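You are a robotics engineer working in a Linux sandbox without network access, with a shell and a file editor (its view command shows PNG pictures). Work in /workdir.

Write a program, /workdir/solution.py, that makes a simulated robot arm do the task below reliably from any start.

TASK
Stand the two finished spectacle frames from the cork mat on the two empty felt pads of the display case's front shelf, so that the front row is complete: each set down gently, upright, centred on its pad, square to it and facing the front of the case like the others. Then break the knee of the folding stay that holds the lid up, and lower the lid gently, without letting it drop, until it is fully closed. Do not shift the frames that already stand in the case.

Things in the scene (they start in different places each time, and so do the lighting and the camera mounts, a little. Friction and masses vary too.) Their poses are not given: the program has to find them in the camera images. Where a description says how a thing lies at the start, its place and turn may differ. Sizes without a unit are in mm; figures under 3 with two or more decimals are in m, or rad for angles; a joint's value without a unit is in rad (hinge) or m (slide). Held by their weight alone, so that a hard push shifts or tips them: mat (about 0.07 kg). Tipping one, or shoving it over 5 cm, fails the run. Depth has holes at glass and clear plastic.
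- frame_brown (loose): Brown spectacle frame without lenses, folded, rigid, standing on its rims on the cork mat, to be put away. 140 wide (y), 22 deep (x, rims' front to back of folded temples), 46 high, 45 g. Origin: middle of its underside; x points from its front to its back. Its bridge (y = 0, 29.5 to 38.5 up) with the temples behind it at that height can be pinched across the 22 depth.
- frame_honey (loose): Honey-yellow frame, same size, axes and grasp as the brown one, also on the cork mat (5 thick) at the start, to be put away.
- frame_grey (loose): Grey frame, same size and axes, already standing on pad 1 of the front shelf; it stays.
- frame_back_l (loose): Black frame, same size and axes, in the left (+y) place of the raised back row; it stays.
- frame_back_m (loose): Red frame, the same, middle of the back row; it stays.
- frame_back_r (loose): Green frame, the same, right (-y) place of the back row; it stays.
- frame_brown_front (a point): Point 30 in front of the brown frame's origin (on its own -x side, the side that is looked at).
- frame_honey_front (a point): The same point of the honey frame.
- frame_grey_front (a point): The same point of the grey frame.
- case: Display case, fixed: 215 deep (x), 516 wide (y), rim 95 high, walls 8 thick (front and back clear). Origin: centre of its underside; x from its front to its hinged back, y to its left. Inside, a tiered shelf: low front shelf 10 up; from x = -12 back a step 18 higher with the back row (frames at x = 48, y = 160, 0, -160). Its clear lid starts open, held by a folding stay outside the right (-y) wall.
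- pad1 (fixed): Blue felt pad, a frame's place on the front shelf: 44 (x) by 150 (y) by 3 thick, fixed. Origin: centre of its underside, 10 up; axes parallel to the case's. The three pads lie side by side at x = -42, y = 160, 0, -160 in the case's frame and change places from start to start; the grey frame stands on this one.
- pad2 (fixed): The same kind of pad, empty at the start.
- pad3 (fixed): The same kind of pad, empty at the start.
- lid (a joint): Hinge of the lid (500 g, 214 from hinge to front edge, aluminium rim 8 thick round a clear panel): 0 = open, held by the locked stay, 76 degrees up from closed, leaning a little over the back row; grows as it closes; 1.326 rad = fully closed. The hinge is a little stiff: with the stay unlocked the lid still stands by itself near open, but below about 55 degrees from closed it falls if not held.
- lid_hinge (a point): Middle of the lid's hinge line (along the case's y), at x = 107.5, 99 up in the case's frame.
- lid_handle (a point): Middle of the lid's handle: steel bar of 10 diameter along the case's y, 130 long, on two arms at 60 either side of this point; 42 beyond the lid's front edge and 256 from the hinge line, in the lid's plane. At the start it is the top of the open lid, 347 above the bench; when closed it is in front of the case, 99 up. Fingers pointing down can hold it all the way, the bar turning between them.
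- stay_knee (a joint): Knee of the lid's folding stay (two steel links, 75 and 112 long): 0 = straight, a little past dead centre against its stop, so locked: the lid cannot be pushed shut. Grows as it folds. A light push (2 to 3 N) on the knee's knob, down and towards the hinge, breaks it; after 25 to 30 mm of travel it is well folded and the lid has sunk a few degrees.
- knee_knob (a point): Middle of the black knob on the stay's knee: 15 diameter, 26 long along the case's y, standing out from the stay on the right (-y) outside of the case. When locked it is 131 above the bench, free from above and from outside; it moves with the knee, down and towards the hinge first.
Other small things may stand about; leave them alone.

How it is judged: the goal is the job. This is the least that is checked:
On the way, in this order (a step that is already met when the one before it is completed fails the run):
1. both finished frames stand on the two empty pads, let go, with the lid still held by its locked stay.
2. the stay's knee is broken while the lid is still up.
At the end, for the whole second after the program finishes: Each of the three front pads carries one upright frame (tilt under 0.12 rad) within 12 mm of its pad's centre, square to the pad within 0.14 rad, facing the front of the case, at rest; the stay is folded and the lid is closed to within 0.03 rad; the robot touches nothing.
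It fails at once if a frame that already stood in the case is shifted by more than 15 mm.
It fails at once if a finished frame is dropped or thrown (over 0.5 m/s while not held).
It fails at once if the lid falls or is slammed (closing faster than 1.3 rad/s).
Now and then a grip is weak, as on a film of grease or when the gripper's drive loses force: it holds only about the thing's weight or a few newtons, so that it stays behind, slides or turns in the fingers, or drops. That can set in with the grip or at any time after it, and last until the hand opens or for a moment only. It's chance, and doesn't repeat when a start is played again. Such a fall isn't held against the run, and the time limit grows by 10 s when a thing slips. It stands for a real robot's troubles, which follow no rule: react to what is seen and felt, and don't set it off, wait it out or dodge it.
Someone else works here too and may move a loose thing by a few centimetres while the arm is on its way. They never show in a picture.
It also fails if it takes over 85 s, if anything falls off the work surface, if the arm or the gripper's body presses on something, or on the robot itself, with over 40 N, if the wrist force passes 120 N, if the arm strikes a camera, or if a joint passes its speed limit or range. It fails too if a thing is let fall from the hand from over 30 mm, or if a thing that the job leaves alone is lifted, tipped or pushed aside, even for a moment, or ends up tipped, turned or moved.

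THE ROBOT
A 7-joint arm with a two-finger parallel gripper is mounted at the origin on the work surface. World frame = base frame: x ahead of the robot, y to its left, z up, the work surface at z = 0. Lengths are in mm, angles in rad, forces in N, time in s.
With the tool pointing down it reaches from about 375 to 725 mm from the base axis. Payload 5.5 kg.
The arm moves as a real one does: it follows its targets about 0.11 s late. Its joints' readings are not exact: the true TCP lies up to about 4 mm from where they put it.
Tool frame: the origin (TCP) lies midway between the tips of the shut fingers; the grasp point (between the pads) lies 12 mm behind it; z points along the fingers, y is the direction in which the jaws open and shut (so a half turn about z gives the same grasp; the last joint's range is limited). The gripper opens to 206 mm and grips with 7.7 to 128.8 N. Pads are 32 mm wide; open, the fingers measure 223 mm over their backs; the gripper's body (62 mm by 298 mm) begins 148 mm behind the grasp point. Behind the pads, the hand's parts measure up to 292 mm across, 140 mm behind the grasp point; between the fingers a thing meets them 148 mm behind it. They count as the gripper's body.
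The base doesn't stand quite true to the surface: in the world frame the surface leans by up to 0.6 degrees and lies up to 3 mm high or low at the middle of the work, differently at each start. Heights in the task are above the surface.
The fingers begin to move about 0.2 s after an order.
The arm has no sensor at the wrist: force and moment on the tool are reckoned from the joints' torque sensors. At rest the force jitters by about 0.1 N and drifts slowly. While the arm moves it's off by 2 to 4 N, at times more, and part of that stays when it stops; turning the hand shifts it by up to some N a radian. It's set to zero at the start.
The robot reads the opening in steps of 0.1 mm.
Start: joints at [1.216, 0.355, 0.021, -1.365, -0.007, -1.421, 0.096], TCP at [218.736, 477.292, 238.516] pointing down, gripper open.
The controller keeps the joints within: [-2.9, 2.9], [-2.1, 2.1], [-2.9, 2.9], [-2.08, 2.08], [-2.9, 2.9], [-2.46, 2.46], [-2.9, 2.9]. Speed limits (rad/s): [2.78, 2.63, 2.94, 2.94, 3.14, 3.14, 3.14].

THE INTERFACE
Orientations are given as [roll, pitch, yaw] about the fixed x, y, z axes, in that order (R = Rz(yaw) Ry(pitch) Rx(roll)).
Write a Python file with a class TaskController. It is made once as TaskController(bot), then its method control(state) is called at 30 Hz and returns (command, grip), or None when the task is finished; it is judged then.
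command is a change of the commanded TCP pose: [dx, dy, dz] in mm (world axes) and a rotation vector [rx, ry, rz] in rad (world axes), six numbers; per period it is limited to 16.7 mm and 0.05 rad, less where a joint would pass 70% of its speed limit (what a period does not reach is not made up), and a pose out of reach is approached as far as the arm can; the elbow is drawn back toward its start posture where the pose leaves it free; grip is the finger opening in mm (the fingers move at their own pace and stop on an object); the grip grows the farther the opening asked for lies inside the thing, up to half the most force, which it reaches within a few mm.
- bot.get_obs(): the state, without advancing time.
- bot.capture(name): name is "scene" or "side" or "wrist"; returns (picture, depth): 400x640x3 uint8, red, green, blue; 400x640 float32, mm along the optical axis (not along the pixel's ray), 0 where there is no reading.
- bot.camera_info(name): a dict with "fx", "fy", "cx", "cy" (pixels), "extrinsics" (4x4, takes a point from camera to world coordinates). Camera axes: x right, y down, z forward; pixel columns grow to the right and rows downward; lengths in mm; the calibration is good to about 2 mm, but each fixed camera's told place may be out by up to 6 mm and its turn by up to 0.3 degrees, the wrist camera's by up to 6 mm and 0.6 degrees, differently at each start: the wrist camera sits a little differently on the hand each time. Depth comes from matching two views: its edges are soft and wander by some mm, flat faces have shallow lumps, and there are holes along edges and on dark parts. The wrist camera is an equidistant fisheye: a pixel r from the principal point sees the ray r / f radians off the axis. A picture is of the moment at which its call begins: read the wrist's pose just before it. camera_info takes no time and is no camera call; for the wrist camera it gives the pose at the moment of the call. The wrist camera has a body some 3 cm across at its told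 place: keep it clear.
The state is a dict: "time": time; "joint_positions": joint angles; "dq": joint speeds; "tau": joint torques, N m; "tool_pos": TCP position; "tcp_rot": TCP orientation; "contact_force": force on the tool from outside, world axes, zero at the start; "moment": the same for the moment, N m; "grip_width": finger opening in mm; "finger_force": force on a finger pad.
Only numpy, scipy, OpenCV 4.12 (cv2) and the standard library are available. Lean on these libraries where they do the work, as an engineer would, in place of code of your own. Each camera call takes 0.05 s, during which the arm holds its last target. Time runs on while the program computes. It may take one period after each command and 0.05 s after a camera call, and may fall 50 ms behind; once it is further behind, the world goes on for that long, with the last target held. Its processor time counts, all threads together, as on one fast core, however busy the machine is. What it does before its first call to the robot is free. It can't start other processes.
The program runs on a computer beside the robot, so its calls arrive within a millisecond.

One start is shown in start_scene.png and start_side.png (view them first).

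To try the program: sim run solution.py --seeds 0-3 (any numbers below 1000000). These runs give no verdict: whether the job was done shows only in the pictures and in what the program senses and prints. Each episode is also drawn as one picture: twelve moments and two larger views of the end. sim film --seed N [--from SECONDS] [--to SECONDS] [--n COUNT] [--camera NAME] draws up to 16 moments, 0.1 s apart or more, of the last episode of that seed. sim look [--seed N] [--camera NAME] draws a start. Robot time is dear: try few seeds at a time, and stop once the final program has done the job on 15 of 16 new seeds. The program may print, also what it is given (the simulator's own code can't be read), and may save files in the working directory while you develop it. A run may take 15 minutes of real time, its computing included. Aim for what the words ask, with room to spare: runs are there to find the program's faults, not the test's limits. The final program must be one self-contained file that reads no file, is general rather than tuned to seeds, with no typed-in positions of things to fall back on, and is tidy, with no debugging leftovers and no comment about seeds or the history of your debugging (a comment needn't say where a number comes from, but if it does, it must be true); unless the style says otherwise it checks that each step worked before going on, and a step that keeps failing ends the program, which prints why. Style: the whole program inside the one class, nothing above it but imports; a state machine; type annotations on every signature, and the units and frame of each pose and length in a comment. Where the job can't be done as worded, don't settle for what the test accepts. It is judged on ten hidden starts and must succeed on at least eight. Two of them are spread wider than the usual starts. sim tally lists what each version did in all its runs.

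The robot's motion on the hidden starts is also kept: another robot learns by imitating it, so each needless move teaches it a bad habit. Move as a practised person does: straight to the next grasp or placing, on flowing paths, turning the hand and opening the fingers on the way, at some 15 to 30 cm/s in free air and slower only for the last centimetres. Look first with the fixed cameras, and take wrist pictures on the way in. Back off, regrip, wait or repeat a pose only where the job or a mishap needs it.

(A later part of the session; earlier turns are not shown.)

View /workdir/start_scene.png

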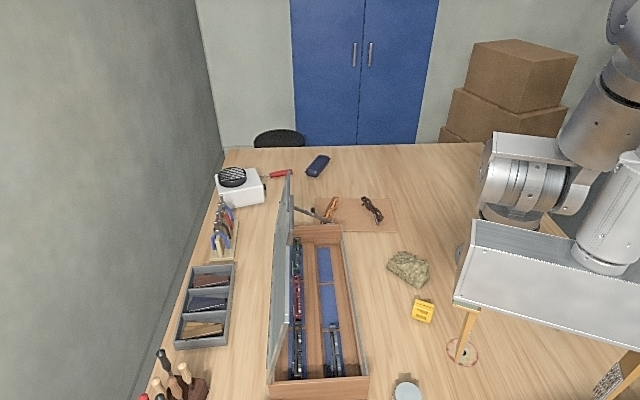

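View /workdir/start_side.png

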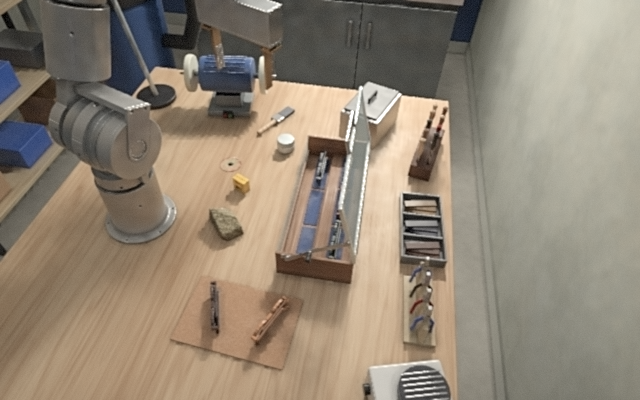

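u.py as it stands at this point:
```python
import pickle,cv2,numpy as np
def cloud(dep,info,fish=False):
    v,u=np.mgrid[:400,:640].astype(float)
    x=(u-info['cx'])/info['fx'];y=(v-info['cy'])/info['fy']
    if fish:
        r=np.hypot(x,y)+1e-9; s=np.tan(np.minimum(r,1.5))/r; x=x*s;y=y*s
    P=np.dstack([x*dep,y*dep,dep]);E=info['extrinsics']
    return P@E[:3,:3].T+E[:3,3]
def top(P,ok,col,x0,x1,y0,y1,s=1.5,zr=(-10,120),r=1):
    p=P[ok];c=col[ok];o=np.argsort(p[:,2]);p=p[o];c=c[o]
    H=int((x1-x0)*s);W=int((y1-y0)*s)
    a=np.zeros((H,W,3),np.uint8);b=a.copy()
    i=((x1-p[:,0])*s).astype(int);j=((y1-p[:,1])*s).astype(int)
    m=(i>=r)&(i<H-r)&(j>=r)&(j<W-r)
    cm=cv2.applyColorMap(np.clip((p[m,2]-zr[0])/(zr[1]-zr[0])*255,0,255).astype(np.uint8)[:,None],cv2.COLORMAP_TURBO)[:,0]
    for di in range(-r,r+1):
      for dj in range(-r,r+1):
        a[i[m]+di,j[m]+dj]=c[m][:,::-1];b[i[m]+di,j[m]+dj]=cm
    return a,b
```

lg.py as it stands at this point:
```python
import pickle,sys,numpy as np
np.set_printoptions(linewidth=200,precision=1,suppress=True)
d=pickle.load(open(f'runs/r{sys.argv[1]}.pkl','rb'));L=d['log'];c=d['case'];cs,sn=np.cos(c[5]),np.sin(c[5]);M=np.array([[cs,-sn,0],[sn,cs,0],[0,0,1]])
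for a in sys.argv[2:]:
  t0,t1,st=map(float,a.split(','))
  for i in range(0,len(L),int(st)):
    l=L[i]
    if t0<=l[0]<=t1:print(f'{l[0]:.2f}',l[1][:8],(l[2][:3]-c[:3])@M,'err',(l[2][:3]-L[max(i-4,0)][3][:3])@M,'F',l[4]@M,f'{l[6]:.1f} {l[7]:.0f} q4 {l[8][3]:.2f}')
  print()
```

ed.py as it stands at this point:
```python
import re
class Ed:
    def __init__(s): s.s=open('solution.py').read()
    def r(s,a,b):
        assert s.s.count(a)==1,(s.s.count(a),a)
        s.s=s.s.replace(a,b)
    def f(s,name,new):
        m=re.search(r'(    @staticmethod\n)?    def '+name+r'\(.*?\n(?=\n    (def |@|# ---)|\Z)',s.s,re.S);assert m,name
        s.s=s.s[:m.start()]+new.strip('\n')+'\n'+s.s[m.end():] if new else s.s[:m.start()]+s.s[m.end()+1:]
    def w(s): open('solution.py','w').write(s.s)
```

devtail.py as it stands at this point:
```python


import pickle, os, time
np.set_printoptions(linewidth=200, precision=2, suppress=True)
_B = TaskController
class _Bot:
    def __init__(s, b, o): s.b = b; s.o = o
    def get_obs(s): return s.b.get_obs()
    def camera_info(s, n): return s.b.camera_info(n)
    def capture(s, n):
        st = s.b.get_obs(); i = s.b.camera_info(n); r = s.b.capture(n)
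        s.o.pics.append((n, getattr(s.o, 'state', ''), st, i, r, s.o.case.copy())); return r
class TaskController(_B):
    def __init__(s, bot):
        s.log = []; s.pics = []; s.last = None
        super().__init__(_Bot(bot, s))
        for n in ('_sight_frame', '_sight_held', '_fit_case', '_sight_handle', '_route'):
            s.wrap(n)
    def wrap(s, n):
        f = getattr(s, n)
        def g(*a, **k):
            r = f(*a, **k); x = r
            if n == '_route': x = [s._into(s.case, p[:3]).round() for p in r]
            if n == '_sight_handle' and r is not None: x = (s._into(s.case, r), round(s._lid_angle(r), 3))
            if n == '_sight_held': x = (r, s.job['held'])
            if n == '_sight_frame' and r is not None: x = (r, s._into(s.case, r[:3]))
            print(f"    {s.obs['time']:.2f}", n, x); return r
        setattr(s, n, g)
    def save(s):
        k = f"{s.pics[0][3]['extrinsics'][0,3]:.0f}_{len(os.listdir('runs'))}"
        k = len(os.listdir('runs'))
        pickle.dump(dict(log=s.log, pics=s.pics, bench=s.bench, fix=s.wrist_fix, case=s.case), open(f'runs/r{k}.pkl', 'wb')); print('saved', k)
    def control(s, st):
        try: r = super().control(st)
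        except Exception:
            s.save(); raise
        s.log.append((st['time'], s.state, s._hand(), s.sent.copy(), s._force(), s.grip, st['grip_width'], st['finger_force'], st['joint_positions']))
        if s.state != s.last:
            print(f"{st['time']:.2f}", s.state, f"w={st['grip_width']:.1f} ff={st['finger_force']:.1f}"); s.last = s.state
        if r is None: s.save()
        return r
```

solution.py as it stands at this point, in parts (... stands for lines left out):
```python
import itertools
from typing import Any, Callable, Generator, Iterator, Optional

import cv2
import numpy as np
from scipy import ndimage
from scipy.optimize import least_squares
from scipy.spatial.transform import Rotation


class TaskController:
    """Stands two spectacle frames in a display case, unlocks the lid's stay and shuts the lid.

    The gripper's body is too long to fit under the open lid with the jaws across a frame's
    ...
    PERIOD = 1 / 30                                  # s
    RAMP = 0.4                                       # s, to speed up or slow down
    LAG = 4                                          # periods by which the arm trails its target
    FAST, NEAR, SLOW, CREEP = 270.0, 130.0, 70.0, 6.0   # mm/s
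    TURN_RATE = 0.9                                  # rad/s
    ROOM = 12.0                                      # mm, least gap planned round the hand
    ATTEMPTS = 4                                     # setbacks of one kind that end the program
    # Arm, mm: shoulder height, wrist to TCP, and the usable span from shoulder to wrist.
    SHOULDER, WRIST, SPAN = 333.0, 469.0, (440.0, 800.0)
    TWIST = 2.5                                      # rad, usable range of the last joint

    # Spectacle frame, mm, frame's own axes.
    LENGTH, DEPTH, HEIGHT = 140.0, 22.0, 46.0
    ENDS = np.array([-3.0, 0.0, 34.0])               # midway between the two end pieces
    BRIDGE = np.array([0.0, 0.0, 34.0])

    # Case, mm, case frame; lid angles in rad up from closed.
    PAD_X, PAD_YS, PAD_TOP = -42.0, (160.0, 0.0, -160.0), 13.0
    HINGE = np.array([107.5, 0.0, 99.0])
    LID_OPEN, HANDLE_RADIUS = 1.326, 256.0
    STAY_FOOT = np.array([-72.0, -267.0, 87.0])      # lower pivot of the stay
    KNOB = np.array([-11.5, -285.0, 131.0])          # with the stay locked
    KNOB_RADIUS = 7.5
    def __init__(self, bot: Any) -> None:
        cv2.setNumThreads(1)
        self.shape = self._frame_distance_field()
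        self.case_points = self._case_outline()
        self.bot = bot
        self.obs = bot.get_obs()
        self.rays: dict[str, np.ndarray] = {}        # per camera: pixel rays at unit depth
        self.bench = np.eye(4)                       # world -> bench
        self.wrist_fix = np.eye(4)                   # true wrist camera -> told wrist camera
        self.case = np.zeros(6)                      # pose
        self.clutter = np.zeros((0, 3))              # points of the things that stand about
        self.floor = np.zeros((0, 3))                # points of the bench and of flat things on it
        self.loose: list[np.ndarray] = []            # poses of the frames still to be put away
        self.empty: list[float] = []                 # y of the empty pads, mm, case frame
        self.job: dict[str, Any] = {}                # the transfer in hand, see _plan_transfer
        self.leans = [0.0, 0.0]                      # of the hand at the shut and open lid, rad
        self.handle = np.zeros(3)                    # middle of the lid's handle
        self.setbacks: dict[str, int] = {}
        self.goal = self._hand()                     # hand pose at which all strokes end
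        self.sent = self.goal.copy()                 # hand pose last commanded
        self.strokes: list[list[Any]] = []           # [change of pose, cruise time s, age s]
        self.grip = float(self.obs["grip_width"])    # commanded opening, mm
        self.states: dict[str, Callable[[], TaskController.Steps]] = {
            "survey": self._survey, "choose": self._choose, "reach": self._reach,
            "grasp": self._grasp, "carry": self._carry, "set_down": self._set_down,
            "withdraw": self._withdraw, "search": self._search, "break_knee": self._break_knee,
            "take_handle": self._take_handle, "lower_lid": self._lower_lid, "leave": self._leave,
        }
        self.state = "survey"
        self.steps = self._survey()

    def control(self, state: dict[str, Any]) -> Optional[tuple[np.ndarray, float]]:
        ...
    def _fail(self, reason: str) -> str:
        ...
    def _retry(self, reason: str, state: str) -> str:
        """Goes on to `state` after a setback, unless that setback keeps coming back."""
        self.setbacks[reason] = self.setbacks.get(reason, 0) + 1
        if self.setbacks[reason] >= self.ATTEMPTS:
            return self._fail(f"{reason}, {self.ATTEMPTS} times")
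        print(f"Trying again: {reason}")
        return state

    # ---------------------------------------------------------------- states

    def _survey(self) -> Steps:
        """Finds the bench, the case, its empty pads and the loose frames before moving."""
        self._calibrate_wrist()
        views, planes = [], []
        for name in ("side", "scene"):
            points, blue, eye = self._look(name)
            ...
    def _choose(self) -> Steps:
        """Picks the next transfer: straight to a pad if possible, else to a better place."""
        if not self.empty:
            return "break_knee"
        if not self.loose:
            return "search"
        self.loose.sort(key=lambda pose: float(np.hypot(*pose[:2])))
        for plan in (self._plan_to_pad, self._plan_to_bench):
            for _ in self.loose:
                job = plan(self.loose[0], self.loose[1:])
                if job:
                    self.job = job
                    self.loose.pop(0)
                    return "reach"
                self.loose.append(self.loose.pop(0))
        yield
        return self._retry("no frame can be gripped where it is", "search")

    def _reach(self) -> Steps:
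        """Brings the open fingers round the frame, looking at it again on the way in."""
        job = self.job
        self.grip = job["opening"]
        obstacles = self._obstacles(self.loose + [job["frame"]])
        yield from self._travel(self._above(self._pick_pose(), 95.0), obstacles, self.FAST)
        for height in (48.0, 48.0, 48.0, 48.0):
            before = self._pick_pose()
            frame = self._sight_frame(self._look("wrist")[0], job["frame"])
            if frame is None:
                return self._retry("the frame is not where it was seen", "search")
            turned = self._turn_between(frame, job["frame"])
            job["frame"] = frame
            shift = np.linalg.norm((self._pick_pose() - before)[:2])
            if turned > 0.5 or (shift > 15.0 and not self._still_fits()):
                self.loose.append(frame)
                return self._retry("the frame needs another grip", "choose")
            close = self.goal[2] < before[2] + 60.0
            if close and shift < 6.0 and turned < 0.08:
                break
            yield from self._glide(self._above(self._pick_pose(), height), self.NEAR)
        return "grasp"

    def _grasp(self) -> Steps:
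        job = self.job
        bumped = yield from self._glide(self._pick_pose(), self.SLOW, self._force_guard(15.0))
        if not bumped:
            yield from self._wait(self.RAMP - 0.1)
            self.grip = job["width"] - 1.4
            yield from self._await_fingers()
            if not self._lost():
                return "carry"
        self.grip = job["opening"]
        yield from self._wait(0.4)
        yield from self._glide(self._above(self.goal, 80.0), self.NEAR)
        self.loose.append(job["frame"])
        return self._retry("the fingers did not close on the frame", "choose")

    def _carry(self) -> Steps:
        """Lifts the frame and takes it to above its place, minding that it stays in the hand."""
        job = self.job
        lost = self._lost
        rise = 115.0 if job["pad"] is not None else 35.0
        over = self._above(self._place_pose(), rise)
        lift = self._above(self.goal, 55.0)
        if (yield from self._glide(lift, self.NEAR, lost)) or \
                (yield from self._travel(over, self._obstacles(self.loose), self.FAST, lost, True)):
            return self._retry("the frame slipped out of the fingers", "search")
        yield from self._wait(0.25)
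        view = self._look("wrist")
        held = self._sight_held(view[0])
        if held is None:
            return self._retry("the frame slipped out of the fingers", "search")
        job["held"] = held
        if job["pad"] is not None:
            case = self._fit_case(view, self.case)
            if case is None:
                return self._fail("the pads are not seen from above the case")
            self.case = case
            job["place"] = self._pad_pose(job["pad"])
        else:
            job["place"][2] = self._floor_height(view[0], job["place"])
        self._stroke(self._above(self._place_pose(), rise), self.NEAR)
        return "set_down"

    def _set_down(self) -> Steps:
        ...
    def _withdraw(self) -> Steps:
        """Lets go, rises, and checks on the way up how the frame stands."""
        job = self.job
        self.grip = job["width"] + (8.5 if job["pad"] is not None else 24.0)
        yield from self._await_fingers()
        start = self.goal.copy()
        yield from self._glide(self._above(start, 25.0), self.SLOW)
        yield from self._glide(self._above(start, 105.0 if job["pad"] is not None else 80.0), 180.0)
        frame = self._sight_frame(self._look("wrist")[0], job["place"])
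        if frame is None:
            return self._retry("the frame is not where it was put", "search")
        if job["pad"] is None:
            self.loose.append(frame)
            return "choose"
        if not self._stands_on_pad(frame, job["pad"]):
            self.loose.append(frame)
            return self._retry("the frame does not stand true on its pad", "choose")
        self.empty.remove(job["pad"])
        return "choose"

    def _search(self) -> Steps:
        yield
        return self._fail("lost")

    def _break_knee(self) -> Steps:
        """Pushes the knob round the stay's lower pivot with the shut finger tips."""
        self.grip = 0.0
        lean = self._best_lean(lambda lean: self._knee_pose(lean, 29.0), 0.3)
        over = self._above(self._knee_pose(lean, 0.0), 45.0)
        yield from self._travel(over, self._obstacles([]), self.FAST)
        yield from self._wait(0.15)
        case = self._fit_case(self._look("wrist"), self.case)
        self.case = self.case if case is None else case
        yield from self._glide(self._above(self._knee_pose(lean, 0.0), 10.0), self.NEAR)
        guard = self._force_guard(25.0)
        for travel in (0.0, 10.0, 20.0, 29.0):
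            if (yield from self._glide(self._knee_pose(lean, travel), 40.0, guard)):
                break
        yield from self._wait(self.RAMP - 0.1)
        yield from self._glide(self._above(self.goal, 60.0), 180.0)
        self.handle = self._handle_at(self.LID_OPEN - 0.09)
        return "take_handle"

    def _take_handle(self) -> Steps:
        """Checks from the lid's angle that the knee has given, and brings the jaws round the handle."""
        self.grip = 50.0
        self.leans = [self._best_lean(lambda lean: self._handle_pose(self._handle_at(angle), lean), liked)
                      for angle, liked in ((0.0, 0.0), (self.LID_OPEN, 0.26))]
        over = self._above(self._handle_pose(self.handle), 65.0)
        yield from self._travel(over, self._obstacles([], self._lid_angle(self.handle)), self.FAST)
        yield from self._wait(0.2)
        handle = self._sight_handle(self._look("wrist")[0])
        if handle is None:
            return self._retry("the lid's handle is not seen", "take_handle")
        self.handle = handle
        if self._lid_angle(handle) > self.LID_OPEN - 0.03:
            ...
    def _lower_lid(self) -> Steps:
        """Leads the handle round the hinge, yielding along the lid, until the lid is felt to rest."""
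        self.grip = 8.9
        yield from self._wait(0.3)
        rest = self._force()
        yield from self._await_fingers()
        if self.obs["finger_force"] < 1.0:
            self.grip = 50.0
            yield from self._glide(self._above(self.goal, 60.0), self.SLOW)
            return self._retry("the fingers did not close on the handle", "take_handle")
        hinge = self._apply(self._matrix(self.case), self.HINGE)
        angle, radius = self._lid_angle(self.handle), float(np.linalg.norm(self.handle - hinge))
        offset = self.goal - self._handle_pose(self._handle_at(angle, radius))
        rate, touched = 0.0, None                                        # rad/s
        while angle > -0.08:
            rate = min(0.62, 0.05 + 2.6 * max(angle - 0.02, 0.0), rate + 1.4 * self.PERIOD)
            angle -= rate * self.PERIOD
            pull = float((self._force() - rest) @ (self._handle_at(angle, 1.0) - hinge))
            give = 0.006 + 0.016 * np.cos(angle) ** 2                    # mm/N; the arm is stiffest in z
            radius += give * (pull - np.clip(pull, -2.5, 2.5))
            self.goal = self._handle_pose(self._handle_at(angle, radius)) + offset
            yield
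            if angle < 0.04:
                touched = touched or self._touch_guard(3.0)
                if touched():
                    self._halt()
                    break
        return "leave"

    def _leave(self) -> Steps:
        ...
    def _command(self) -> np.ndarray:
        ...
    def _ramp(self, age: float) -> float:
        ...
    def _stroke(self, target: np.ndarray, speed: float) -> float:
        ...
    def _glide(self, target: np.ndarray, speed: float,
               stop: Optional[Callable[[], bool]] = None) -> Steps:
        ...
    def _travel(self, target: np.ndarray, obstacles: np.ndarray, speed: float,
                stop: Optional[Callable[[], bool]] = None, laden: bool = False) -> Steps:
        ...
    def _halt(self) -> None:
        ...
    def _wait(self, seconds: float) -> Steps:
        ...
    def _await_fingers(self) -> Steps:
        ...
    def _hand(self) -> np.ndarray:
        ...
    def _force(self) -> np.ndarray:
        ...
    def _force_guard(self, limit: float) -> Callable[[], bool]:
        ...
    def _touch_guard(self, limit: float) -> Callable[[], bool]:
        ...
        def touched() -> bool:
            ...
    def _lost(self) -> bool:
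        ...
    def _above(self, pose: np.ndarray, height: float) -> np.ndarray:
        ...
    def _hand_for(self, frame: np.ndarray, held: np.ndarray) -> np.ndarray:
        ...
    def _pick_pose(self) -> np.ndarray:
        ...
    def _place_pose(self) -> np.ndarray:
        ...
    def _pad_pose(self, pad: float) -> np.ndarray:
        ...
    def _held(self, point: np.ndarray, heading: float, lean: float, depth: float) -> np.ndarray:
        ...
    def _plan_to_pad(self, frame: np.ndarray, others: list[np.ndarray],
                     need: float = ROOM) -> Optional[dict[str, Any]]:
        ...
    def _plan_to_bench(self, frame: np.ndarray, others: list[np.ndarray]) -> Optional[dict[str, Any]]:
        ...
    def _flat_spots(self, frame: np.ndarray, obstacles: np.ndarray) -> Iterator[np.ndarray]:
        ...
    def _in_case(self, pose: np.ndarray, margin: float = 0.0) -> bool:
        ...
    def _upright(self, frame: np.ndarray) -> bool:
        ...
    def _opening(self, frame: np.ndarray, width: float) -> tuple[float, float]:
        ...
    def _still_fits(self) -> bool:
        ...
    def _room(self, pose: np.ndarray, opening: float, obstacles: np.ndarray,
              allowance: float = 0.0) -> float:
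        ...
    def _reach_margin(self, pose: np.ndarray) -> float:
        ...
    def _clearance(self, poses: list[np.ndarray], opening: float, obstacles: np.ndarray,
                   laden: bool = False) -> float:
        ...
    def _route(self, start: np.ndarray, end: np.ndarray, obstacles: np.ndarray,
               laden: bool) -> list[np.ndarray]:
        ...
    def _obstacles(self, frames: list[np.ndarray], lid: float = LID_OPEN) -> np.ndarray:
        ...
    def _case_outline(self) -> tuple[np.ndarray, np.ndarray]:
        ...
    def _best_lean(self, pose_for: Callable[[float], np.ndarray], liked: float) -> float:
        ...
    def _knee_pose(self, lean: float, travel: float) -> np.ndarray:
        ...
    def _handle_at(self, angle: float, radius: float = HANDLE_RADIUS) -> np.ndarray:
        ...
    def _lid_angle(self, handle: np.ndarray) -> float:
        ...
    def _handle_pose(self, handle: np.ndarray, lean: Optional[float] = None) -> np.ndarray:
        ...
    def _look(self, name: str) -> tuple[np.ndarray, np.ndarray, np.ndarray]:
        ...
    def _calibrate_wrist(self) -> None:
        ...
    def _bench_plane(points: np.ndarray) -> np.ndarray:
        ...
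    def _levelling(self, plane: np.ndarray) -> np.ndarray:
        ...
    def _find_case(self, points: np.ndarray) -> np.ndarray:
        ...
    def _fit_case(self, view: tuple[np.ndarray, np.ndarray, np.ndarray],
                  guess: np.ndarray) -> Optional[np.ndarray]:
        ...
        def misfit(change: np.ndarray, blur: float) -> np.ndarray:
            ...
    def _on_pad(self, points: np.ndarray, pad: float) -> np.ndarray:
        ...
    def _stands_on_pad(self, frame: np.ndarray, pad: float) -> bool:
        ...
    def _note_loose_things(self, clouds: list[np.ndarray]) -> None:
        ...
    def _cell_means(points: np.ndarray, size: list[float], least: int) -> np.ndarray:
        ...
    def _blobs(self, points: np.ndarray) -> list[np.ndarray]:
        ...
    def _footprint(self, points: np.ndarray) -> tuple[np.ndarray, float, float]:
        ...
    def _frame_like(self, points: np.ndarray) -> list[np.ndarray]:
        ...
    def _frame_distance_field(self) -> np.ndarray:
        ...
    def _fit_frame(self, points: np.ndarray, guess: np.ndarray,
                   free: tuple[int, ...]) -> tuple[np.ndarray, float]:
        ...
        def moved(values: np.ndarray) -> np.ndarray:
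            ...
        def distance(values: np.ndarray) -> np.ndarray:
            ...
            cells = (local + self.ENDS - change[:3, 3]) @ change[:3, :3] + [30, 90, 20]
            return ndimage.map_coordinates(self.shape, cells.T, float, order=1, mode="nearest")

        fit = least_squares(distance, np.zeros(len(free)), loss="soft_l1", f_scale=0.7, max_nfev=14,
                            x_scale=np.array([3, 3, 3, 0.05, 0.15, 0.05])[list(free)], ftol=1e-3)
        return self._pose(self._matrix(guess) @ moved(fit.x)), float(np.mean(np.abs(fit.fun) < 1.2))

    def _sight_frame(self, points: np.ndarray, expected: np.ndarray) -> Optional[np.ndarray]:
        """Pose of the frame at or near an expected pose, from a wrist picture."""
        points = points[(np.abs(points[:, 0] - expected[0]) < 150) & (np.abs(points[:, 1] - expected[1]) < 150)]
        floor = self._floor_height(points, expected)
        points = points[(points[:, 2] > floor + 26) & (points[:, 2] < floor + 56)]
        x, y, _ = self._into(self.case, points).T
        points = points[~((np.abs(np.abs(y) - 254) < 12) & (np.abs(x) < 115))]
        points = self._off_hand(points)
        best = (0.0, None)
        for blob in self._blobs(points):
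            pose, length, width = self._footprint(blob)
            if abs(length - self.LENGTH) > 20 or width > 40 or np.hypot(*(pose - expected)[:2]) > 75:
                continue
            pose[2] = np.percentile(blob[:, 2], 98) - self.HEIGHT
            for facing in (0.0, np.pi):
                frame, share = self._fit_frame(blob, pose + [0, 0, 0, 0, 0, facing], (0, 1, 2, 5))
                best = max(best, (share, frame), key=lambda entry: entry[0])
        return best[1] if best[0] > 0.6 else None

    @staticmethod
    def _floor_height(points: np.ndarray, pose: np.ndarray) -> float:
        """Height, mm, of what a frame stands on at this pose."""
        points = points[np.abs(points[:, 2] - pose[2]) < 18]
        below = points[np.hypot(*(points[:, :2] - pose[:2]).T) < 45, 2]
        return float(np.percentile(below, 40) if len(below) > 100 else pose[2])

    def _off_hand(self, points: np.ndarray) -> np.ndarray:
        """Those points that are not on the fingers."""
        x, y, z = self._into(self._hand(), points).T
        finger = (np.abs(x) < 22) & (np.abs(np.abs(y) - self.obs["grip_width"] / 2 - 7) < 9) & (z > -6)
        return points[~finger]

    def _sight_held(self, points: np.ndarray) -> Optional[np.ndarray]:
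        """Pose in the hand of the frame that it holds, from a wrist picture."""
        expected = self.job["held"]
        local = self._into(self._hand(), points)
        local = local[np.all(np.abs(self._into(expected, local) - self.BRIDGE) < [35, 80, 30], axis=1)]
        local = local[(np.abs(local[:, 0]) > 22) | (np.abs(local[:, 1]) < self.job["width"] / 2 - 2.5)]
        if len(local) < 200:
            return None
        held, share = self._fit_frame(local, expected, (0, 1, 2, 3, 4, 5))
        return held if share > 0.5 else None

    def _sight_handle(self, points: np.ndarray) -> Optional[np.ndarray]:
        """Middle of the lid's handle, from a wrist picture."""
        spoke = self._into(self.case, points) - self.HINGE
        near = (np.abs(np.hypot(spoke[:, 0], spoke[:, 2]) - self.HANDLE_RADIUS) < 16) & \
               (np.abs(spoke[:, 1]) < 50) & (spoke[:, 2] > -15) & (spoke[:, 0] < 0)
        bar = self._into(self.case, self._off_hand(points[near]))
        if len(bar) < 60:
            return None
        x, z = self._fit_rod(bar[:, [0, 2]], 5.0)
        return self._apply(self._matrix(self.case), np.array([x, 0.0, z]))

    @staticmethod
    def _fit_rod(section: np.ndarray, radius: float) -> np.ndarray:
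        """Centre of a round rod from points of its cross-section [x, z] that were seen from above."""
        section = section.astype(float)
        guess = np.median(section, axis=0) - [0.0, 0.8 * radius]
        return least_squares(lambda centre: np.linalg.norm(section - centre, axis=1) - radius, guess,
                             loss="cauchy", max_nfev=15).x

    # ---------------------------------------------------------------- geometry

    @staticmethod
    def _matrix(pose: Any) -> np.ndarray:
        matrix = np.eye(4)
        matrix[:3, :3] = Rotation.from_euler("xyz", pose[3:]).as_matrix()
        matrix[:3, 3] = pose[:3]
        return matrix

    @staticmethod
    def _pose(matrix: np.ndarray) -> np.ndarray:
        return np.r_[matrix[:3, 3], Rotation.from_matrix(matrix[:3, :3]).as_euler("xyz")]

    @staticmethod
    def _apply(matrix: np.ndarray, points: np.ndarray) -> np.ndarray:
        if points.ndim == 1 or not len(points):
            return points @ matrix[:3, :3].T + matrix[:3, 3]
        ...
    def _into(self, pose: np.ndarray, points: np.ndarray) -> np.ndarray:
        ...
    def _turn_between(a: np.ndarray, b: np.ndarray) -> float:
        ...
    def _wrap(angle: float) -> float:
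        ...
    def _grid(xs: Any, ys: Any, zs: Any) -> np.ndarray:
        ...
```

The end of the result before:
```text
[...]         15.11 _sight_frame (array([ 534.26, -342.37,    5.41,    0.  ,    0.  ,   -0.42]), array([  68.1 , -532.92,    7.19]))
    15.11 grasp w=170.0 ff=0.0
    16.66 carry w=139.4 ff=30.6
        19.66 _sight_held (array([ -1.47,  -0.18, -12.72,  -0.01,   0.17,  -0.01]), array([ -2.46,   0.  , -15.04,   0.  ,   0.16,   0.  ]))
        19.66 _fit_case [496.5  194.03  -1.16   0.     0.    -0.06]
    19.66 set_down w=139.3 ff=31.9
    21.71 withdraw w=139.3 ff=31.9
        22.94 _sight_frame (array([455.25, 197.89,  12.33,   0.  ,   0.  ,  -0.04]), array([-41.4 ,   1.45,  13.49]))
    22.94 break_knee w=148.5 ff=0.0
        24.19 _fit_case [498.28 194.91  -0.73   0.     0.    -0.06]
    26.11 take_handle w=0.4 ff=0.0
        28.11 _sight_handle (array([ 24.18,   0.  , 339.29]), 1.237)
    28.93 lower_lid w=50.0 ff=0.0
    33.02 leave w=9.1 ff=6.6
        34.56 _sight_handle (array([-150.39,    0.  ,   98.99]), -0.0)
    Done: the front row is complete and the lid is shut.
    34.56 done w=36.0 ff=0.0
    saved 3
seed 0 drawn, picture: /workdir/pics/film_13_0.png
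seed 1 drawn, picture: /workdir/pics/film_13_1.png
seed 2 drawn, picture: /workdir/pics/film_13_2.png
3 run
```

```bash
cd /workdir; cat > pv.py <<'E'
import pickle,sys,numpy as np,cv2
from u import cloud
d=pickle.load(open(f'runs/r{sys.argv[1]}.pkl','rb'));rows=[]
for k in sys.argv[2:]:
    n,s,st,i,(im,dep),c=d['pics'][int(k)];P=cloud(dep,i,n=='wrist');print(k,n,s,st['time'],st['tool_pos'])
    z=cv2.applyColorMap(np.clip((P[...,2]+5)/80*255,0,255).astype(np.uint8),cv2.COLORMAP_TURBO);z[dep==0]=0
    rows.append(np.hstack([im[...,::-1],z]))
cv2.imwrite('a.png',np.vstack(rows))
E
python3 pv.py 1 1 3; cat > pk.py <<'E'
import pickle,sys,numpy as np,itertools
np.set_printoptions(linewidth=200,precision=1,suppress=True)
for k in sys.argv[1:]:
    L=pickle.load(open(f'runs/r{k}.pkl','rb'))['log'];o=[]
    for s,g in itertools.groupby(L,key=lambda l:l[1]):
        g=list(g);F=np.array([np.linalg.norm(l[4]) for l in g])
        if F.max()>7:o.append(f'{s}@{g[F.argmax()][0]:.1f}:{F.max():.0f}')
    Q=np.array([l[8] for l in L]);print(k,' '.join(o),'q4min %.2f q7 %.2f %.2f'%(Q[:,3].min(),Q[:,6].min(),Q[:,6].max()))
E
python3 pk.py 2 3; python3 lg.py 3 10.2,11,1 28.9,33.4,3
```

View /workdir/a.png

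```text
1 side survey 0.05 [218.55093997 476.94078664 238.10136436]
3 wrist reach 3.1167 [ 447.4251227  -160.45842676  133.27226353]
2 reach@3.8:7 carry@6.2:8 withdraw@11.0:13 carry@16.6:14 withdraw@20.6:15 take_handle@26.2:8 lower_lid@28.1:37 leave@31.3:18 done@32.8:7 q4min -1.93 q7 -0.75 1.95
3 withdraw@10.8:10 withdraw@21.8:7 lower_lid@29.8:46 leave@33.1:20 q4min -2.03 q7 -0.21 2.28
10.21 set_down [-46.  157.3  31.5] err [-0.1 -0.1 -0.1] F [-1.  -1.7 -0.7] 139.3 33 q4 -1.73
10.24 set_down [-45.8 157.3  30.4] err [-0.2 -0.1 -0.1] F [-1.1 -2.1 -0.8] 139.3 33 q4 -1.73
10.28 set_down [-45.7 157.3  29.6] err [-0.1 -0.1 -0.1] F [-1.  -1.7 -0.9] 139.3 33 q4 -1.73
10.31 set_down [-45.6 157.3  29.1] err [-0.1 -0.1 -0.1] F [-0.8 -1.8 -0.8] 139.3 33 q4 -1.73
10.34 set_down [-45.6 157.3  28.7] err [-0.2 -0.1 -0.1] F [-1.  -1.6 -0.5] 139.3 33 q4 -1.73
10.38 set_down [-45.6 157.3  28.4] err [-0.2 -0.1 -0. ] F [-1.  -1.8 -0.4] 139.3 33 q4 -1.73
10.41 set_down [-45.6 157.3  28.3] err [-0.2 -0.1  0.1] F [-1.  -1.8 -0.3] 139.3 33 q4 -1.73
10.44 set_down [-45.6 157.3  28.1] err [-0.3 -0.1  0.2] F [-0.8 -1.8 -0.3] 139.3 33 q4 -1.73
10.47 set_down [-45.6 157.3  28. ] err [-0.3 -0.2  0.2] F [-1.  -1.9 -0.5] 139.3 33 q4 -1.73
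10.51 set_down [-45.7 157.2  27.8] err [-0.4 -0.2  0.3] F [-1.  -1.8 -0.3] 139.3 33 q4 -1.73
10.54 set_down [-45.7 157.1  27.6] err [-0.4 -0.3  0.3] F [-1.  -1.9 -0.2] 139.3 33 q4 -1.73
10.57 set_down [-45.8 157.   27.3] err [-0.5 -0.4  0.2] F [-1.  -1.9 -0.4] 139.3 33 q4 -1.73
10.61 set_down [-45.9 156.9  27.1] err [-0.6 -0.5  0.2] F [-1.  -2.  -0.4] 139.3 33 q4 -1.73
10.64 set_down [-46.  156.8  26.8] err [-0.7 -0.6  0.1] F [-0.7 -1.8 -0.4] 139.3 33 q4 -1.73
10.68 set_down [-46.1 156.6  26.4] err [-0.8 -0.8 -0.1] F [-0.5 -1.3 -0.1] 139.3 33 q4 -1.73
10.71 withdraw [-46.2 156.5  26.1] err [-0.9 -0.9 -0.2] F [-0.3 -1.   3.1] 139.3 33 q4 -1.73
10.74 withdraw [-46.1 156.5  25.9] err [-0.8 -0.9 -0.2] F [-0.1 -0.4 10. ] 139.3 33 q4 -1.73
10.78 withdraw [-45.9 156.5  25.8] err [-0.6 -0.9 -0.1] F [-0.6 -0.6 10.2] 139.3 33 q4 -1.73
10.81 withdraw [-45.8 156.5  25.9] err [-0.5 -0.9  0.2] F [-1.3 -1.6  8.2] 139.3 33 q4 -1.73
10.84 withdraw [-45.7 156.6  25.9] err [-0.5 -0.9 -0.2] F [-1.6 -2.9  6.3] 139.3 33 q4 -1.73
10.88 withdraw [-45.7 156.6  26. ] err [-0.5 -0.8 -0.1] F [-1.4 -2.5  5.4] 139.3 33 q4 -1.73
10.91 withdraw [-45.7 156.6  26. ] err [-0.5 -0.8 -0.1] F [-1.1 -2.4  5. ] 139.3 33 q4 -1.73
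10.94 withdraw [-45.8 156.6  26. ] err [-0.6 -0.8 -0.1] F [-0.9 -2.1 -0.4] 142.3 0 q4 -1.73
10.97 withdraw [-45.9 156.7  25.9] err [-0.7 -0.8 -0.2] F [-0.6 -2.  -0.1] 145.4 0 q4 -1.73

28.99 lower_li [ 26.4  -0.4 336.6] err [ 1.3 -0.4  0.9] F [-2.2  0.4  1.3] 50.0 0 q4 -1.38
29.09 lower_li [ 27.7  -0.  330.2] err [ 1.  -0.   1.1] F [-2.2 -0.5  0.3] 50.0 0 q4 -1.40
29.19 lower_li [ 28.   -0.3 324.3] err [ 0.1 -0.3  0.2] F [-2.  -1.3  0.4] 41.3 0 q4 -1.41
29.29 lower_li [ 28.4  -0.3 321.3] err [-0.2 -0.3 -0.2] F [-2.9 -1.1  0.1] 18.4 0 q4 -1.41
29.39 lower_li [ 28.8   0.  321. ] err [0.1 0.  0.2] F [-2.1 -1.5  0.5] 10.1 0 q4 -1.41
29.49 lower_li [ 28.8  -0.  321. ] err [ 0.1 -0.   0.2] F [-2.2 -1.5 -2.1] 9.5 26 q4 -1.41
29.59 lower_li [ 28.8   0.  321. ] err [0.1 0.  0.1] F [-1.2 -2.6 -2.1] 9.5 26 q4 -1.41
29.69 lower_li [ 28.3   0.  320.7] err [0.7 0.  0.3] F [-6.6 -4.7 16.1] 9.5 26 q4 -1.42
29.79 lower_li [ 25.6  -0.  319.5] err [ 2.5 -0.   0.7] F [-12.6  -6.9  34.8] 9.5 26 q4 -1.42
29.89 lower_li [ 17.6  -0.1 316.6] err [ 2.7 -0.1  0.1] F [-7.3 -6.3 18.2] 9.5 25 q4 -1.44
29.99 lower_li [  5.2  -0.2 311.1] err [ 1.6 -0.2 -1.1] F [-4.1 -6.2  9.2] 9.4 22 q4 -1.46
30.09 lower_li [ -9.1  -0.3 303.9] err [ 1.4 -0.3 -1.7] F [ 0.8 -5.2 -0.7] 9.3 19 q4 -1.49
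30.19 lower_li [-23.6  -0.4 295.4] err [ 0.9 -0.4 -2.3] F [ 3.5 -4.3 -6.6] 9.3 15 q4 -1.53
30.29 lower_li [-37.2  -0.5 286.3] err [ 0.7 -0.5 -2.4] F [ 3.9 -4.9 -5.9] 9.2 13 q4 -1.56
30.39 lower_li [-50.   -0.6 276.7] err [ 0.6 -0.6 -2.2] F [ 2.5 -5.1 -4. ] 9.1 10 q4 -1.60
30.49 lower_li [-62.2  -0.6 266.2] err [ 0.5 -0.6 -2.1] F [ 1.1 -6.3 -2.7] 9.1 9 q4 -1.63
30.59 lower_li [-73.8  -0.7 255.1] err [ 0.3 -0.7 -2. ] F [ 0.3 -5.7 -1.2] 9.1 8 q4 -1.66
30.69 lower_li [-84.8  -0.7 243.3] err [ 0.1 -0.7 -2. ] F [-0.4 -5.1 -1. ] 9.1 7 q4 -1.70
30.79 lower_li [-95.   -0.6 231. ] err [ 0.  -0.6 -1.8] F [-0.1 -5.4 -1.3] 9.1 7 q4 -1.73
30.89 lower_li [-103.9   -0.6  219.1] err [ 0.4 -0.6 -0.7] F [ 2.6 -7.4 -2.5] 9.1 8 q4 -1.76
30.99 lower_li [-111.7   -0.5  207.2] err [ 1.1 -0.5  1. ] F [ 2.3 -8.7 -1.1] 9.1 9 q4 -1.79
31.09 lower_li [-119.5   -0.5  193.6] err [ 0.8 -0.5  1.4] F [-0.7 -7.6  0.3] 9.1 7 q4 -1.82
31.19 lower_li [-126.7   -0.4  178.8] err [ 0.2 -0.4  1.2] F [-3.3 -7.   0.3] 9.1 7 q4 -1.84
31.29 lower_li [-132.9   -0.4  163.8] err [-0.2 -0.4  1. ] F [-4.1 -6.6  1.2] 9.1 6 q4 -1.87
31.39 lower_li [-138.2   -0.2  148.7] err [-0.6 -0.2  0.9] F [-3.  -7.9  0.4] 9.1 6 q4 -1.89
31.49 lower_li [-142.5    0.2  133.7] err [-1.   0.2  1.1] F [  1.7 -10.7  -1.3] 9.1 6 q4 -1.91
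31.59 lower_li [-145.5    0.5  120.9] err [-1.4  0.5  0.6] F [  1.7 -10.2  -2.2] 9.1 7 q4 -1.92
31.69 lower_li [-147.2    0.7  111.1] err [-1.8  0.7  0.4] F [-1.4 -9.6 -0.2] 9.1 7 q4 -1.93
31.79 lower_li [-148.2    0.9  103.9] err [-2.   0.9  0.4] F [-2.4 -8.8 -0.5] 9.1 7 q4 -1.94
31.89 lower_li [-148.9    1.    98.4] err [-2.1  1.   0.4] F [-3.4 -8.1 -0.6] 9.1 7 q4 -1.94
31.99 lower_li [-149.3    1.1   94.2] err [-2.2  1.1  0.5] F [-4.4 -8.4 -0.8] 9.1 7 q4 -1.94
32.09 lower_li [-149.5    1.2   91. ] err [-2.2  1.2  0.5] F [-5.  -8.7 -0.9] 9.1 7 q4 -1.94
32.19 lower_li [-149.7    1.2   88.6] err [-2.3  1.2  0.5] F [-5.  -8.4 -0.7] 9.1 7 q4 -1.94
32.29 lower_li [-149.8    1.3   86.7] err [-2.3  1.3  0.5] F [-5.  -8.3 -0.7] 9.1 7 q4 -1.95
32.39 lower_li [-149.9    1.3   85.3] err [-2.3  1.3  0.5] F [-5.7 -8.3 -0.8] 9.1 7 q4 -1.95
32.49 lower_li [-150.     1.3   84.1] err [-2.3  1.3  0.6] F [-6.9 -8.4 -0.4] 9.1 7 q4 -1.95
32.59 lower_li [-150.     1.3   82.8] err [-2.3  1.3  0.6] F [-7.1 -8.2 -0.1] 9.1 7 q4 -1.95
32.69 lower_li [-150.1    1.3   81.6] err [-2.2  1.3  0.6] F [-6.6 -7.8 -0.2] 9.1 7 q4 -1.95
32.79 lower_li [-150.1    1.3   80.3] err [-2.1  1.3  0.6] F [-7.8 -6.2 -0.1] 9.1 7 q4 -1.95
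32.89 lower_li [-150.1    1.2   79. ] err [-1.9  1.2  0.6] F [-9.  -3.3 -0.2] 9.1 6 q4 -1.95
32.99 lower_li [-150.1    1.2   77.7] err [-1.7  1.2  0.6] F [-10.3  -0.9  -0.2] 9.1 6 q4 -1.95
33.09 leave [-150.1    1.1   76.9] err [-1.5  1.1  1. ] F [-11.8   2.5  13.3] 9.1 6 q4 -1.95
33.19 leave [-150.2    1.1   76.9] err [-1.4  1.1 -0.4] F [-7.8  5.7  7.3] 9.1 6 q4 -1.95
33.29 leave [-150.1    0.7   77. ] err [-1.3  0.7 -0.3] F [-3.4 -0.3  1.1] 17.8 0 q4 -1.95
33.39 leave [-149.8   -0.    77.1] err [-1.  -0.  -0.2] F [-3.1  0.3  0.7] 33.3 0 q4 -1.95
```

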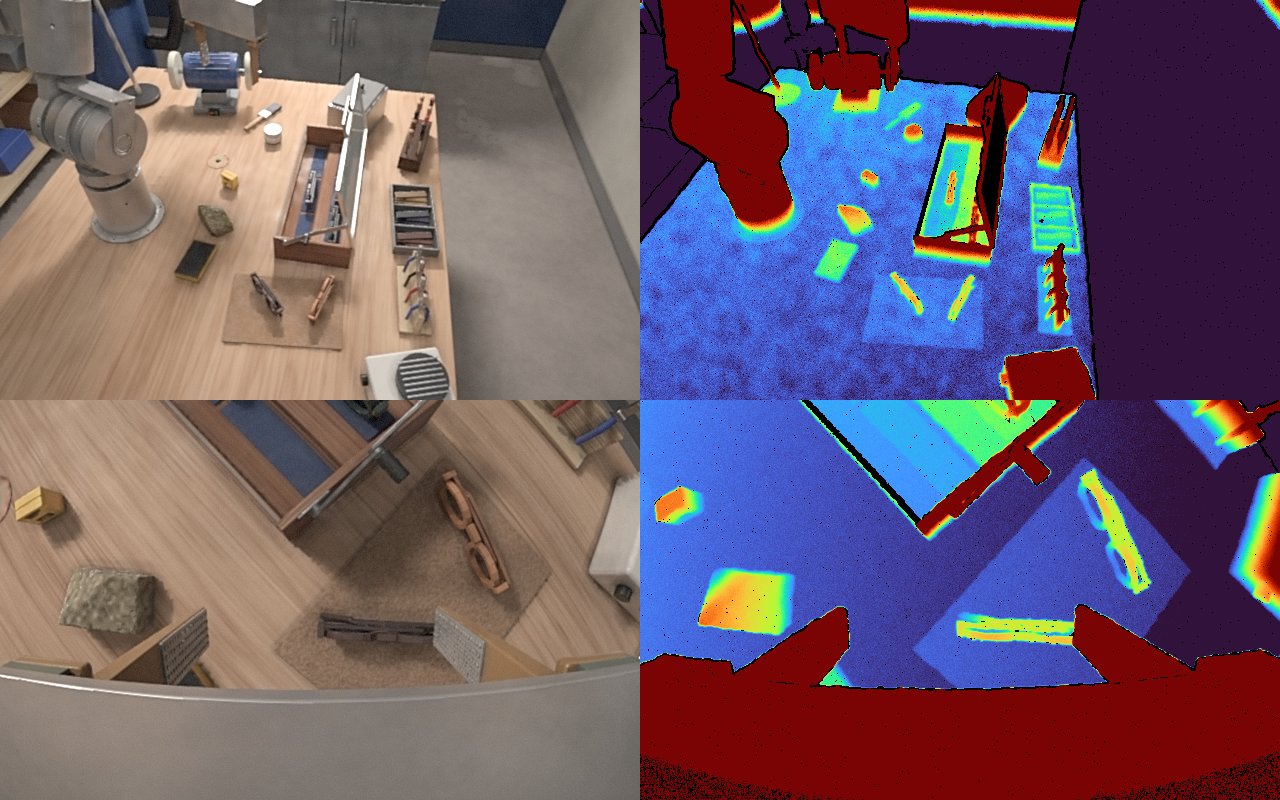

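```bash
cd /workdir; python3 - <<'E'
from ed import Ed
e=Ed()
e.f('_reach','''
    def _reach(self) -> Steps:
        """Brings the open fingers round the frame, looking at it again on the way in."""
        job = self.job
        self.grip = job["opening"]
        obstacles = self._obstacles(self.loose + [job["frame"]])
        yield from self._travel(self._above(self._pick_pose(), 100.0), obstacles, self.FAST)
        yield from self._wait(0.13)
        for look in range(5):
            before = self._pick_pose()
            frame = self._sight_frame(self._look("wrist")[0], job["frame"])
            if frame is None:
                if look > 0:
                    break
                yield from self._wait(0.3)
                continue
            turned = self._turn_between(frame, job["frame"])
            job["frame"] = frame
            shift = np.linalg.norm((self._pick_pose() - before)[:2])
            if turned > 0.5 or (shift > 12.0 and not self._still_fits()):
                self.loose.append(frame)
                return self._retry("the frame needs another grip", "choose")
            if self.goal[2] < before[2] + 60.0 and shift < 6.0 and turned < 0.08:
                return "grasp"
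            yield from self._glide(self._above(self._pick_pose(), 48.0), self.NEAR)
        self.missing = job["frame"]
        return self._retry("the frame is not where it was seen", "search")
''')
e.r("""        self.loose.append(job["frame"])
        return self._retry("the fingers did not close on the frame", "choose")""","""        self.missing = job["frame"]
        return self._retry("the fingers did not close on the frame", "search")""")
e.s=e.s.replace('return self._retry("the frame slipped out of the fingers", "search")','return self._dropped()')
e.r("""            return self._retry("the frame is not where it was put", "search")""","""            self.missing = job["place"]
            return self._retry("the frame is not where it was put", "search")""")
e.r("""    # ---------------------------------------------------------------- states
""","""    def _dropped(self) -> str:
        self.missing = self._hand() * [1, 1, 0, 0, 0, 0]
        return self._retry("the frame slipped out of the fingers", "search")

    # ---------------------------------------------------------------- states
""")
e.r("""        self.job: dict[str, Any] = {}                # the transfer in hand, see _plan_transfer
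""","""        self.missing: Optional[np.ndarray] = None    # pose near which a frame was lost
        self.job: dict[str, Any] = {}                # the transfer in hand, see _plan_to_pad
""")
e.r("""        if not self.loose:
            return "search"
""","""        if not self.loose:
            return self._retry("a frame is missing", "search")
""")
e.r("""        yield
        return self._retry("no frame can be gripped where it is", "search")""","""        yield
        self.missing = self.loose.pop(0)
        return self._retry("no frame can be gripped where it is", "search")""")
e.f('_search','''
    def _search(self) -> Steps:
        """Finds a frame again: where it was lost, else wherever the fixed cameras suggest."""
        self.grip = max(self.obs["grip_width"], self.job.get("width", self.LENGTH) + 8.5)
        yield from self._wait(0.4)
        if self.goal[2] < 125.0:
            yield from self._glide(self._above(self.goal, 135.0 - self.goal[2]), self.NEAR)
            yield from self._wait(self.RAMP)
        self.grip = self.LENGTH + 60.0
        places, self.missing = [] if self.missing is None else [self.missing], None
        frame = self._sight_stray(self._look("wrist")[0])
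        if frame is None:
            places = self._stray_places() + places
        while frame is None and places:
            x, y = places.pop(0)[:2]
            over = np.array([x - 30.0, y, 170.0, 0.0, -0.1, self.case[5]])
            if self._in_case(over, 40.0):
                over[:3] = self._apply(self._matrix(self.case), self._into(self.case, over[:3]) * [0, 1, 1] - [70, 0, 0])
            over[4] = -self._best_lean(lambda lean: np.r_[over[:4], -lean, over[5]], 0.1)
            yield from self._travel(over, self._obstacles(self.loose), self.FAST)
            yield from self._wait(self.RAMP)
            frame = self._sight_stray(self._look("wrist")[0])
        if frame is None:
            return self._retry("a frame cannot be found", "search")
        pads = [pad for pad in self.empty if self._stands_on_pad(frame, pad)]
        if pads:
            self.empty.remove(pads[0])
        else:
            self.loose.append(frame)
        return "choose"
''')
e.f('_sight_frame','''
    def _sight_frame(self, points: np.ndarray, expected: np.ndarray) -> Optional[np.ndarray]:
        """Pose of the frame that is at or near an expected pose, from a wrist picture."""
        middle = self._apply(self._matrix(expected), self.MIDDLE)
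        points = points[(np.abs(points[:, 0] - middle[0]) < 150) & (np.abs(points[:, 1] - middle[1]) < 150)]
        if not self._upright(expected):
            frame = self._sight_stray(points)
            return frame if frame is not None and np.hypot(*(frame - expected)[:2]) < 75.0 else None
        floor = self._floor_height(points, expected)
        points = self._unexplained(points[(points[:, 2] > floor + 26) & (points[:, 2] < floor + 56)])
        fits = [self._fit_blob(blob, (0.0,), (0, 1, 2, 5)) for blob in self._blobs(points)]
        fits = [fit for fit in fits if fit[1] > 0.65 and np.hypot(*(fit[0] - expected)[:2]) < 75.0]
        return min(fits, key=lambda fit: np.hypot(*(fit[0] - expected)[:2]))[0] if fits else None

    def _sight_stray(self, points: np.ndarray) -> Optional[np.ndarray]:
        """Pose of a frame that is not yet accounted for, however it lies, from a wrist picture."""
        fits = [self._fit_blob(blob, np.arange(8) * 0.78, (0, 1, 2, 3, 4, 5))
                for blob in self._stray_blobs(points[np.hypot(*(points[:, :2] - self._hand()[:2]).T) < 330])]
        frame, share = max(fits, key=lambda fit: fit[1], default=(None, 0.0))
        return frame if share > 0.65 else None

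    def _stray_places(self) -> list[np.ndarray]:
        """Where the fixed cameras see something of a frame's size that is not accounted for."""
        places: list[np.ndarray] = []
        for name in ("side", "scene"):
            points = self._look(name)[0]
            points = self._apply(self._levelling(self._bench_plane(points)), points) + [0, 0, self.case[2]]
            for blob in self._stray_blobs(points[np.abs(np.hypot(*points[:, :2].T) - 550) < 300]):
                pose, length, width = self._footprint(blob)
                if 70 < length < 175 and width < 70 and all(np.hypot(*(pose - p)[:2]) > 60 for p in places):
                    places.append(pose)
        return places[:3]

    def _stray_blobs(self, points: np.ndarray) -> list[np.ndarray]:
        """Groups of points that rise from the bench or the shelves and are no known thing."""
        points = points[points[:, 2] < 125.0]
        x, y, z = self._into(self.case, points).T
        inside = (np.abs(x) < 112) & (np.abs(y) < 262)
        bench = z[~inside & (np.abs(z) < 12)]
        floor = np.where(inside, np.where(x > -16, 30.0, 12.0), np.median(bench) + 2.0 if len(bench) else 2.0)
        points = self._unexplained(points[z > floor + 7.0])
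        for pose in self.loose:
            points = points[np.any(np.abs(self._into(pose, points) - self.MIDDLE) > [20, 80, 32], axis=1)]
        if len(points) and len(self.clutter):
            points = points[KDTree(self.clutter).query(points, distance_upper_bound=16.0)[0] > 16.0]
        return self._blobs(points)

    def _unexplained(self, points: np.ndarray) -> np.ndarray:
        """Those points that are not on the fingers, the case's walls and stay, or its settled frames."""
        points = self._off_hand(points)
        x, y, z = self._into(self.case, points).T
        known = (np.abs(x) < 114) & (np.abs(np.abs(y) - 254) < 10)
        known |= (np.abs(y) < 262) & ((np.abs(x + 104) < 9) | (np.abs(x - 73) < 42))
        known |= (np.abs(x) < 114) & (np.abs(y + 280) < 25) & (z > 72)
        for pad in set(self.PAD_YS) - set(self.empty):
            known |= (np.abs(x - self.PAD_X) < 19) & (np.abs(y - pad) < 79) & (z < 64)
        return points[~known]

    def _fit_blob(self, blob: np.ndarray, pitches: Any, free: tuple[int, ...]) -> tuple[np.ndarray, float]:
        """The best fit of a frame, perhaps partly hidden, to a group of points; see _fit_frame."""
        pose, length, width = self._footprint(blob)
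        best = (pose, 0.0)
        if not 85.0 < length < self.LENGTH + 20.0 or width > 62.0:
            return best
        slack = (self.LENGTH - length) / 2
        for pitch, facing, shift in itertools.product(pitches, (0.0, np.pi),
                                                      (0.0,) if slack < 6.0 else (-slack, slack)):
            half = abs(np.cos(pitch)) * self.HEIGHT / 2 + abs(np.sin(pitch)) * self.DEPTH / 2
            pose[2] = np.percentile(blob[:, 2], 98) - min(half, self.HEIGHT / 2)
            guess = self._matrix(pose) @ self._matrix([0, shift, 0, 0, pitch, facing]) \\
                @ self._matrix([*-self.MIDDLE, 0, 0, 0])
            best = max(best, self._fit_frame(blob, self._pose(guess), free), key=lambda fit: fit[1])
        return best
''')
e.r("""    BRIDGE = np.array([0.0, 0.0, 34.0])
""","""    BRIDGE = np.array([0.0, 0.0, 34.0])
    MIDDLE = np.array([0.0, 0.0, 23.0])
""")
e.r("from scipy.spatial.transform","from scipy.spatial import KDTree\nfrom scipy.spatial.transform")
e.r("self.grip = 8.9\n","self.grip = 9.2\n")
e.r("""            yield
            if angle < 0.04:""","""            self.grip = float(np.clip(self.grip + 0.002 * (self.obs["finger_force"] - 9.0), 8.0, 9.5))
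            yield
            if angle < 0.04:""")
e.w()
E
sed -i "s/'_sight_held', /'_sight_held', '_sight_stray', '_stray_places', /; s/if n == '_sight_frame' and/if n in ('_sight_frame','_sight_stray') and/" devtail.py
cat > rp.py <<'E'
# replay helper: controller initialised from a run's survey pictures
import pickle,numpy as np,time,sys
from solution import TaskController as T
np.set_printoptions(linewidth=200,precision=2,suppress=True)
class Bot:
    def __init__(s,pics):s.p={};[s.set(p) for p in pics[:3][::-1]]
    def set(s,p):s.p[p[0]]=p;s.st=p[2]
    def get_obs(s):return s.st
    def camera_info(s,n):return s.p[n][3]
    def capture(s,n):return s.p[n][4]
def load(k):
    d=pickle.load(open(f'runs/r{k}.pkl','rb'));b=Bot(d['pics']);c=T(b);c.control(b.get_obs());return d,b,c
E
cat > t.py <<'E'
from rp import *
d,b,c=load(1);b.set(d['pics'][3]);v=c._look('wrist')[0]
t=time.process_time();print(c._sight_frame(v,c.job['frame']),time.process_time()-t)
t=time.process_time();print(c._sight_stray(v),time.process_time()-t)
t=time.process_time();print(c._stray_places(),time.process_time()-t)
E
OPENBLAS_NUM_THREADS=1 python3 t.py
cat > go.sh <<'E'
cat solution.py devtail.py > dev.py; sim run dev.py --seeds $1 > out.txt; cat out.txt >> all.txt; grep -E "^seed.*ran|^seed.*s\)|peaks|Trying|Stopped|Done|saved|rror|fail|slip|fall|None" out.txt | cut -c1-220
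E
bash go.sh 0,4-8
```

```text
[ 483.81 -217.23   -0.8     0.      0.      0.75] 0.07644130000000005
[ 483.8  -217.05   -1.02    0.01    0.      0.75] 0.32696500000000006
[array([ 493.73, -218.54,    0.  ,    0.  ,    0.  ,    0.74])] 0.023683770000000104
seed 0: ran (41.97 s, 0.13 s of it while the program computed)
  peaks (forces smoothed over 0.04 s; joint_speed as a share of its limit): {'wrist_N': 31.91, 'joint_speed': 0.44}
    Done: the front row is complete and the lid is shut.
    saved 7
seed 4: ran (32.67 s, 0.17 s of it while the program computed)
  peaks (forces smoothed over 0.04 s; joint_speed as a share of its limit): {'wrist_N': 33.82, 'joint_speed': 0.47}
    Done: the front row is complete and the lid is shut.
    saved 4
seed 5: ran (34.41 s, 0.14 s of it while the program computed)
  peaks (forces smoothed over 0.04 s; joint_speed as a share of its limit): {'wrist_N': 16.83, 'joint_speed': 0.5}
    Done: the front row is complete and the lid is shut.
    saved 5
seed 6: ran (34.48 s, 0.17 s of it while the program computed)
  peaks (forces smoothed over 0.04 s; joint_speed as a share of its limit): {'wrist_N': 36.24, 'joint_speed': 0.48}
    Done: the front row is complete and the lid is shut.
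    saved 6
seed 7: ran (33.37 s, 0.14 s of it while the program computed)
  peaks (forces smoothed over 0.04 s; joint_speed as a share of its limit): {'wrist_N': 35.17, 'joint_speed': 0.48}
    Done: the front row is complete and the lid is shut.
    saved 8
seed 8: ran (34.68 s, 0.17 s of it while the program computed)
  peaks (forces smoothed over 0.04 s; joint_speed as a share of its limit): {'wrist_N': 33.52, 'joint_speed': 0.46}
    Done: the front row is complete and the lid is shut.
    saved 9
```

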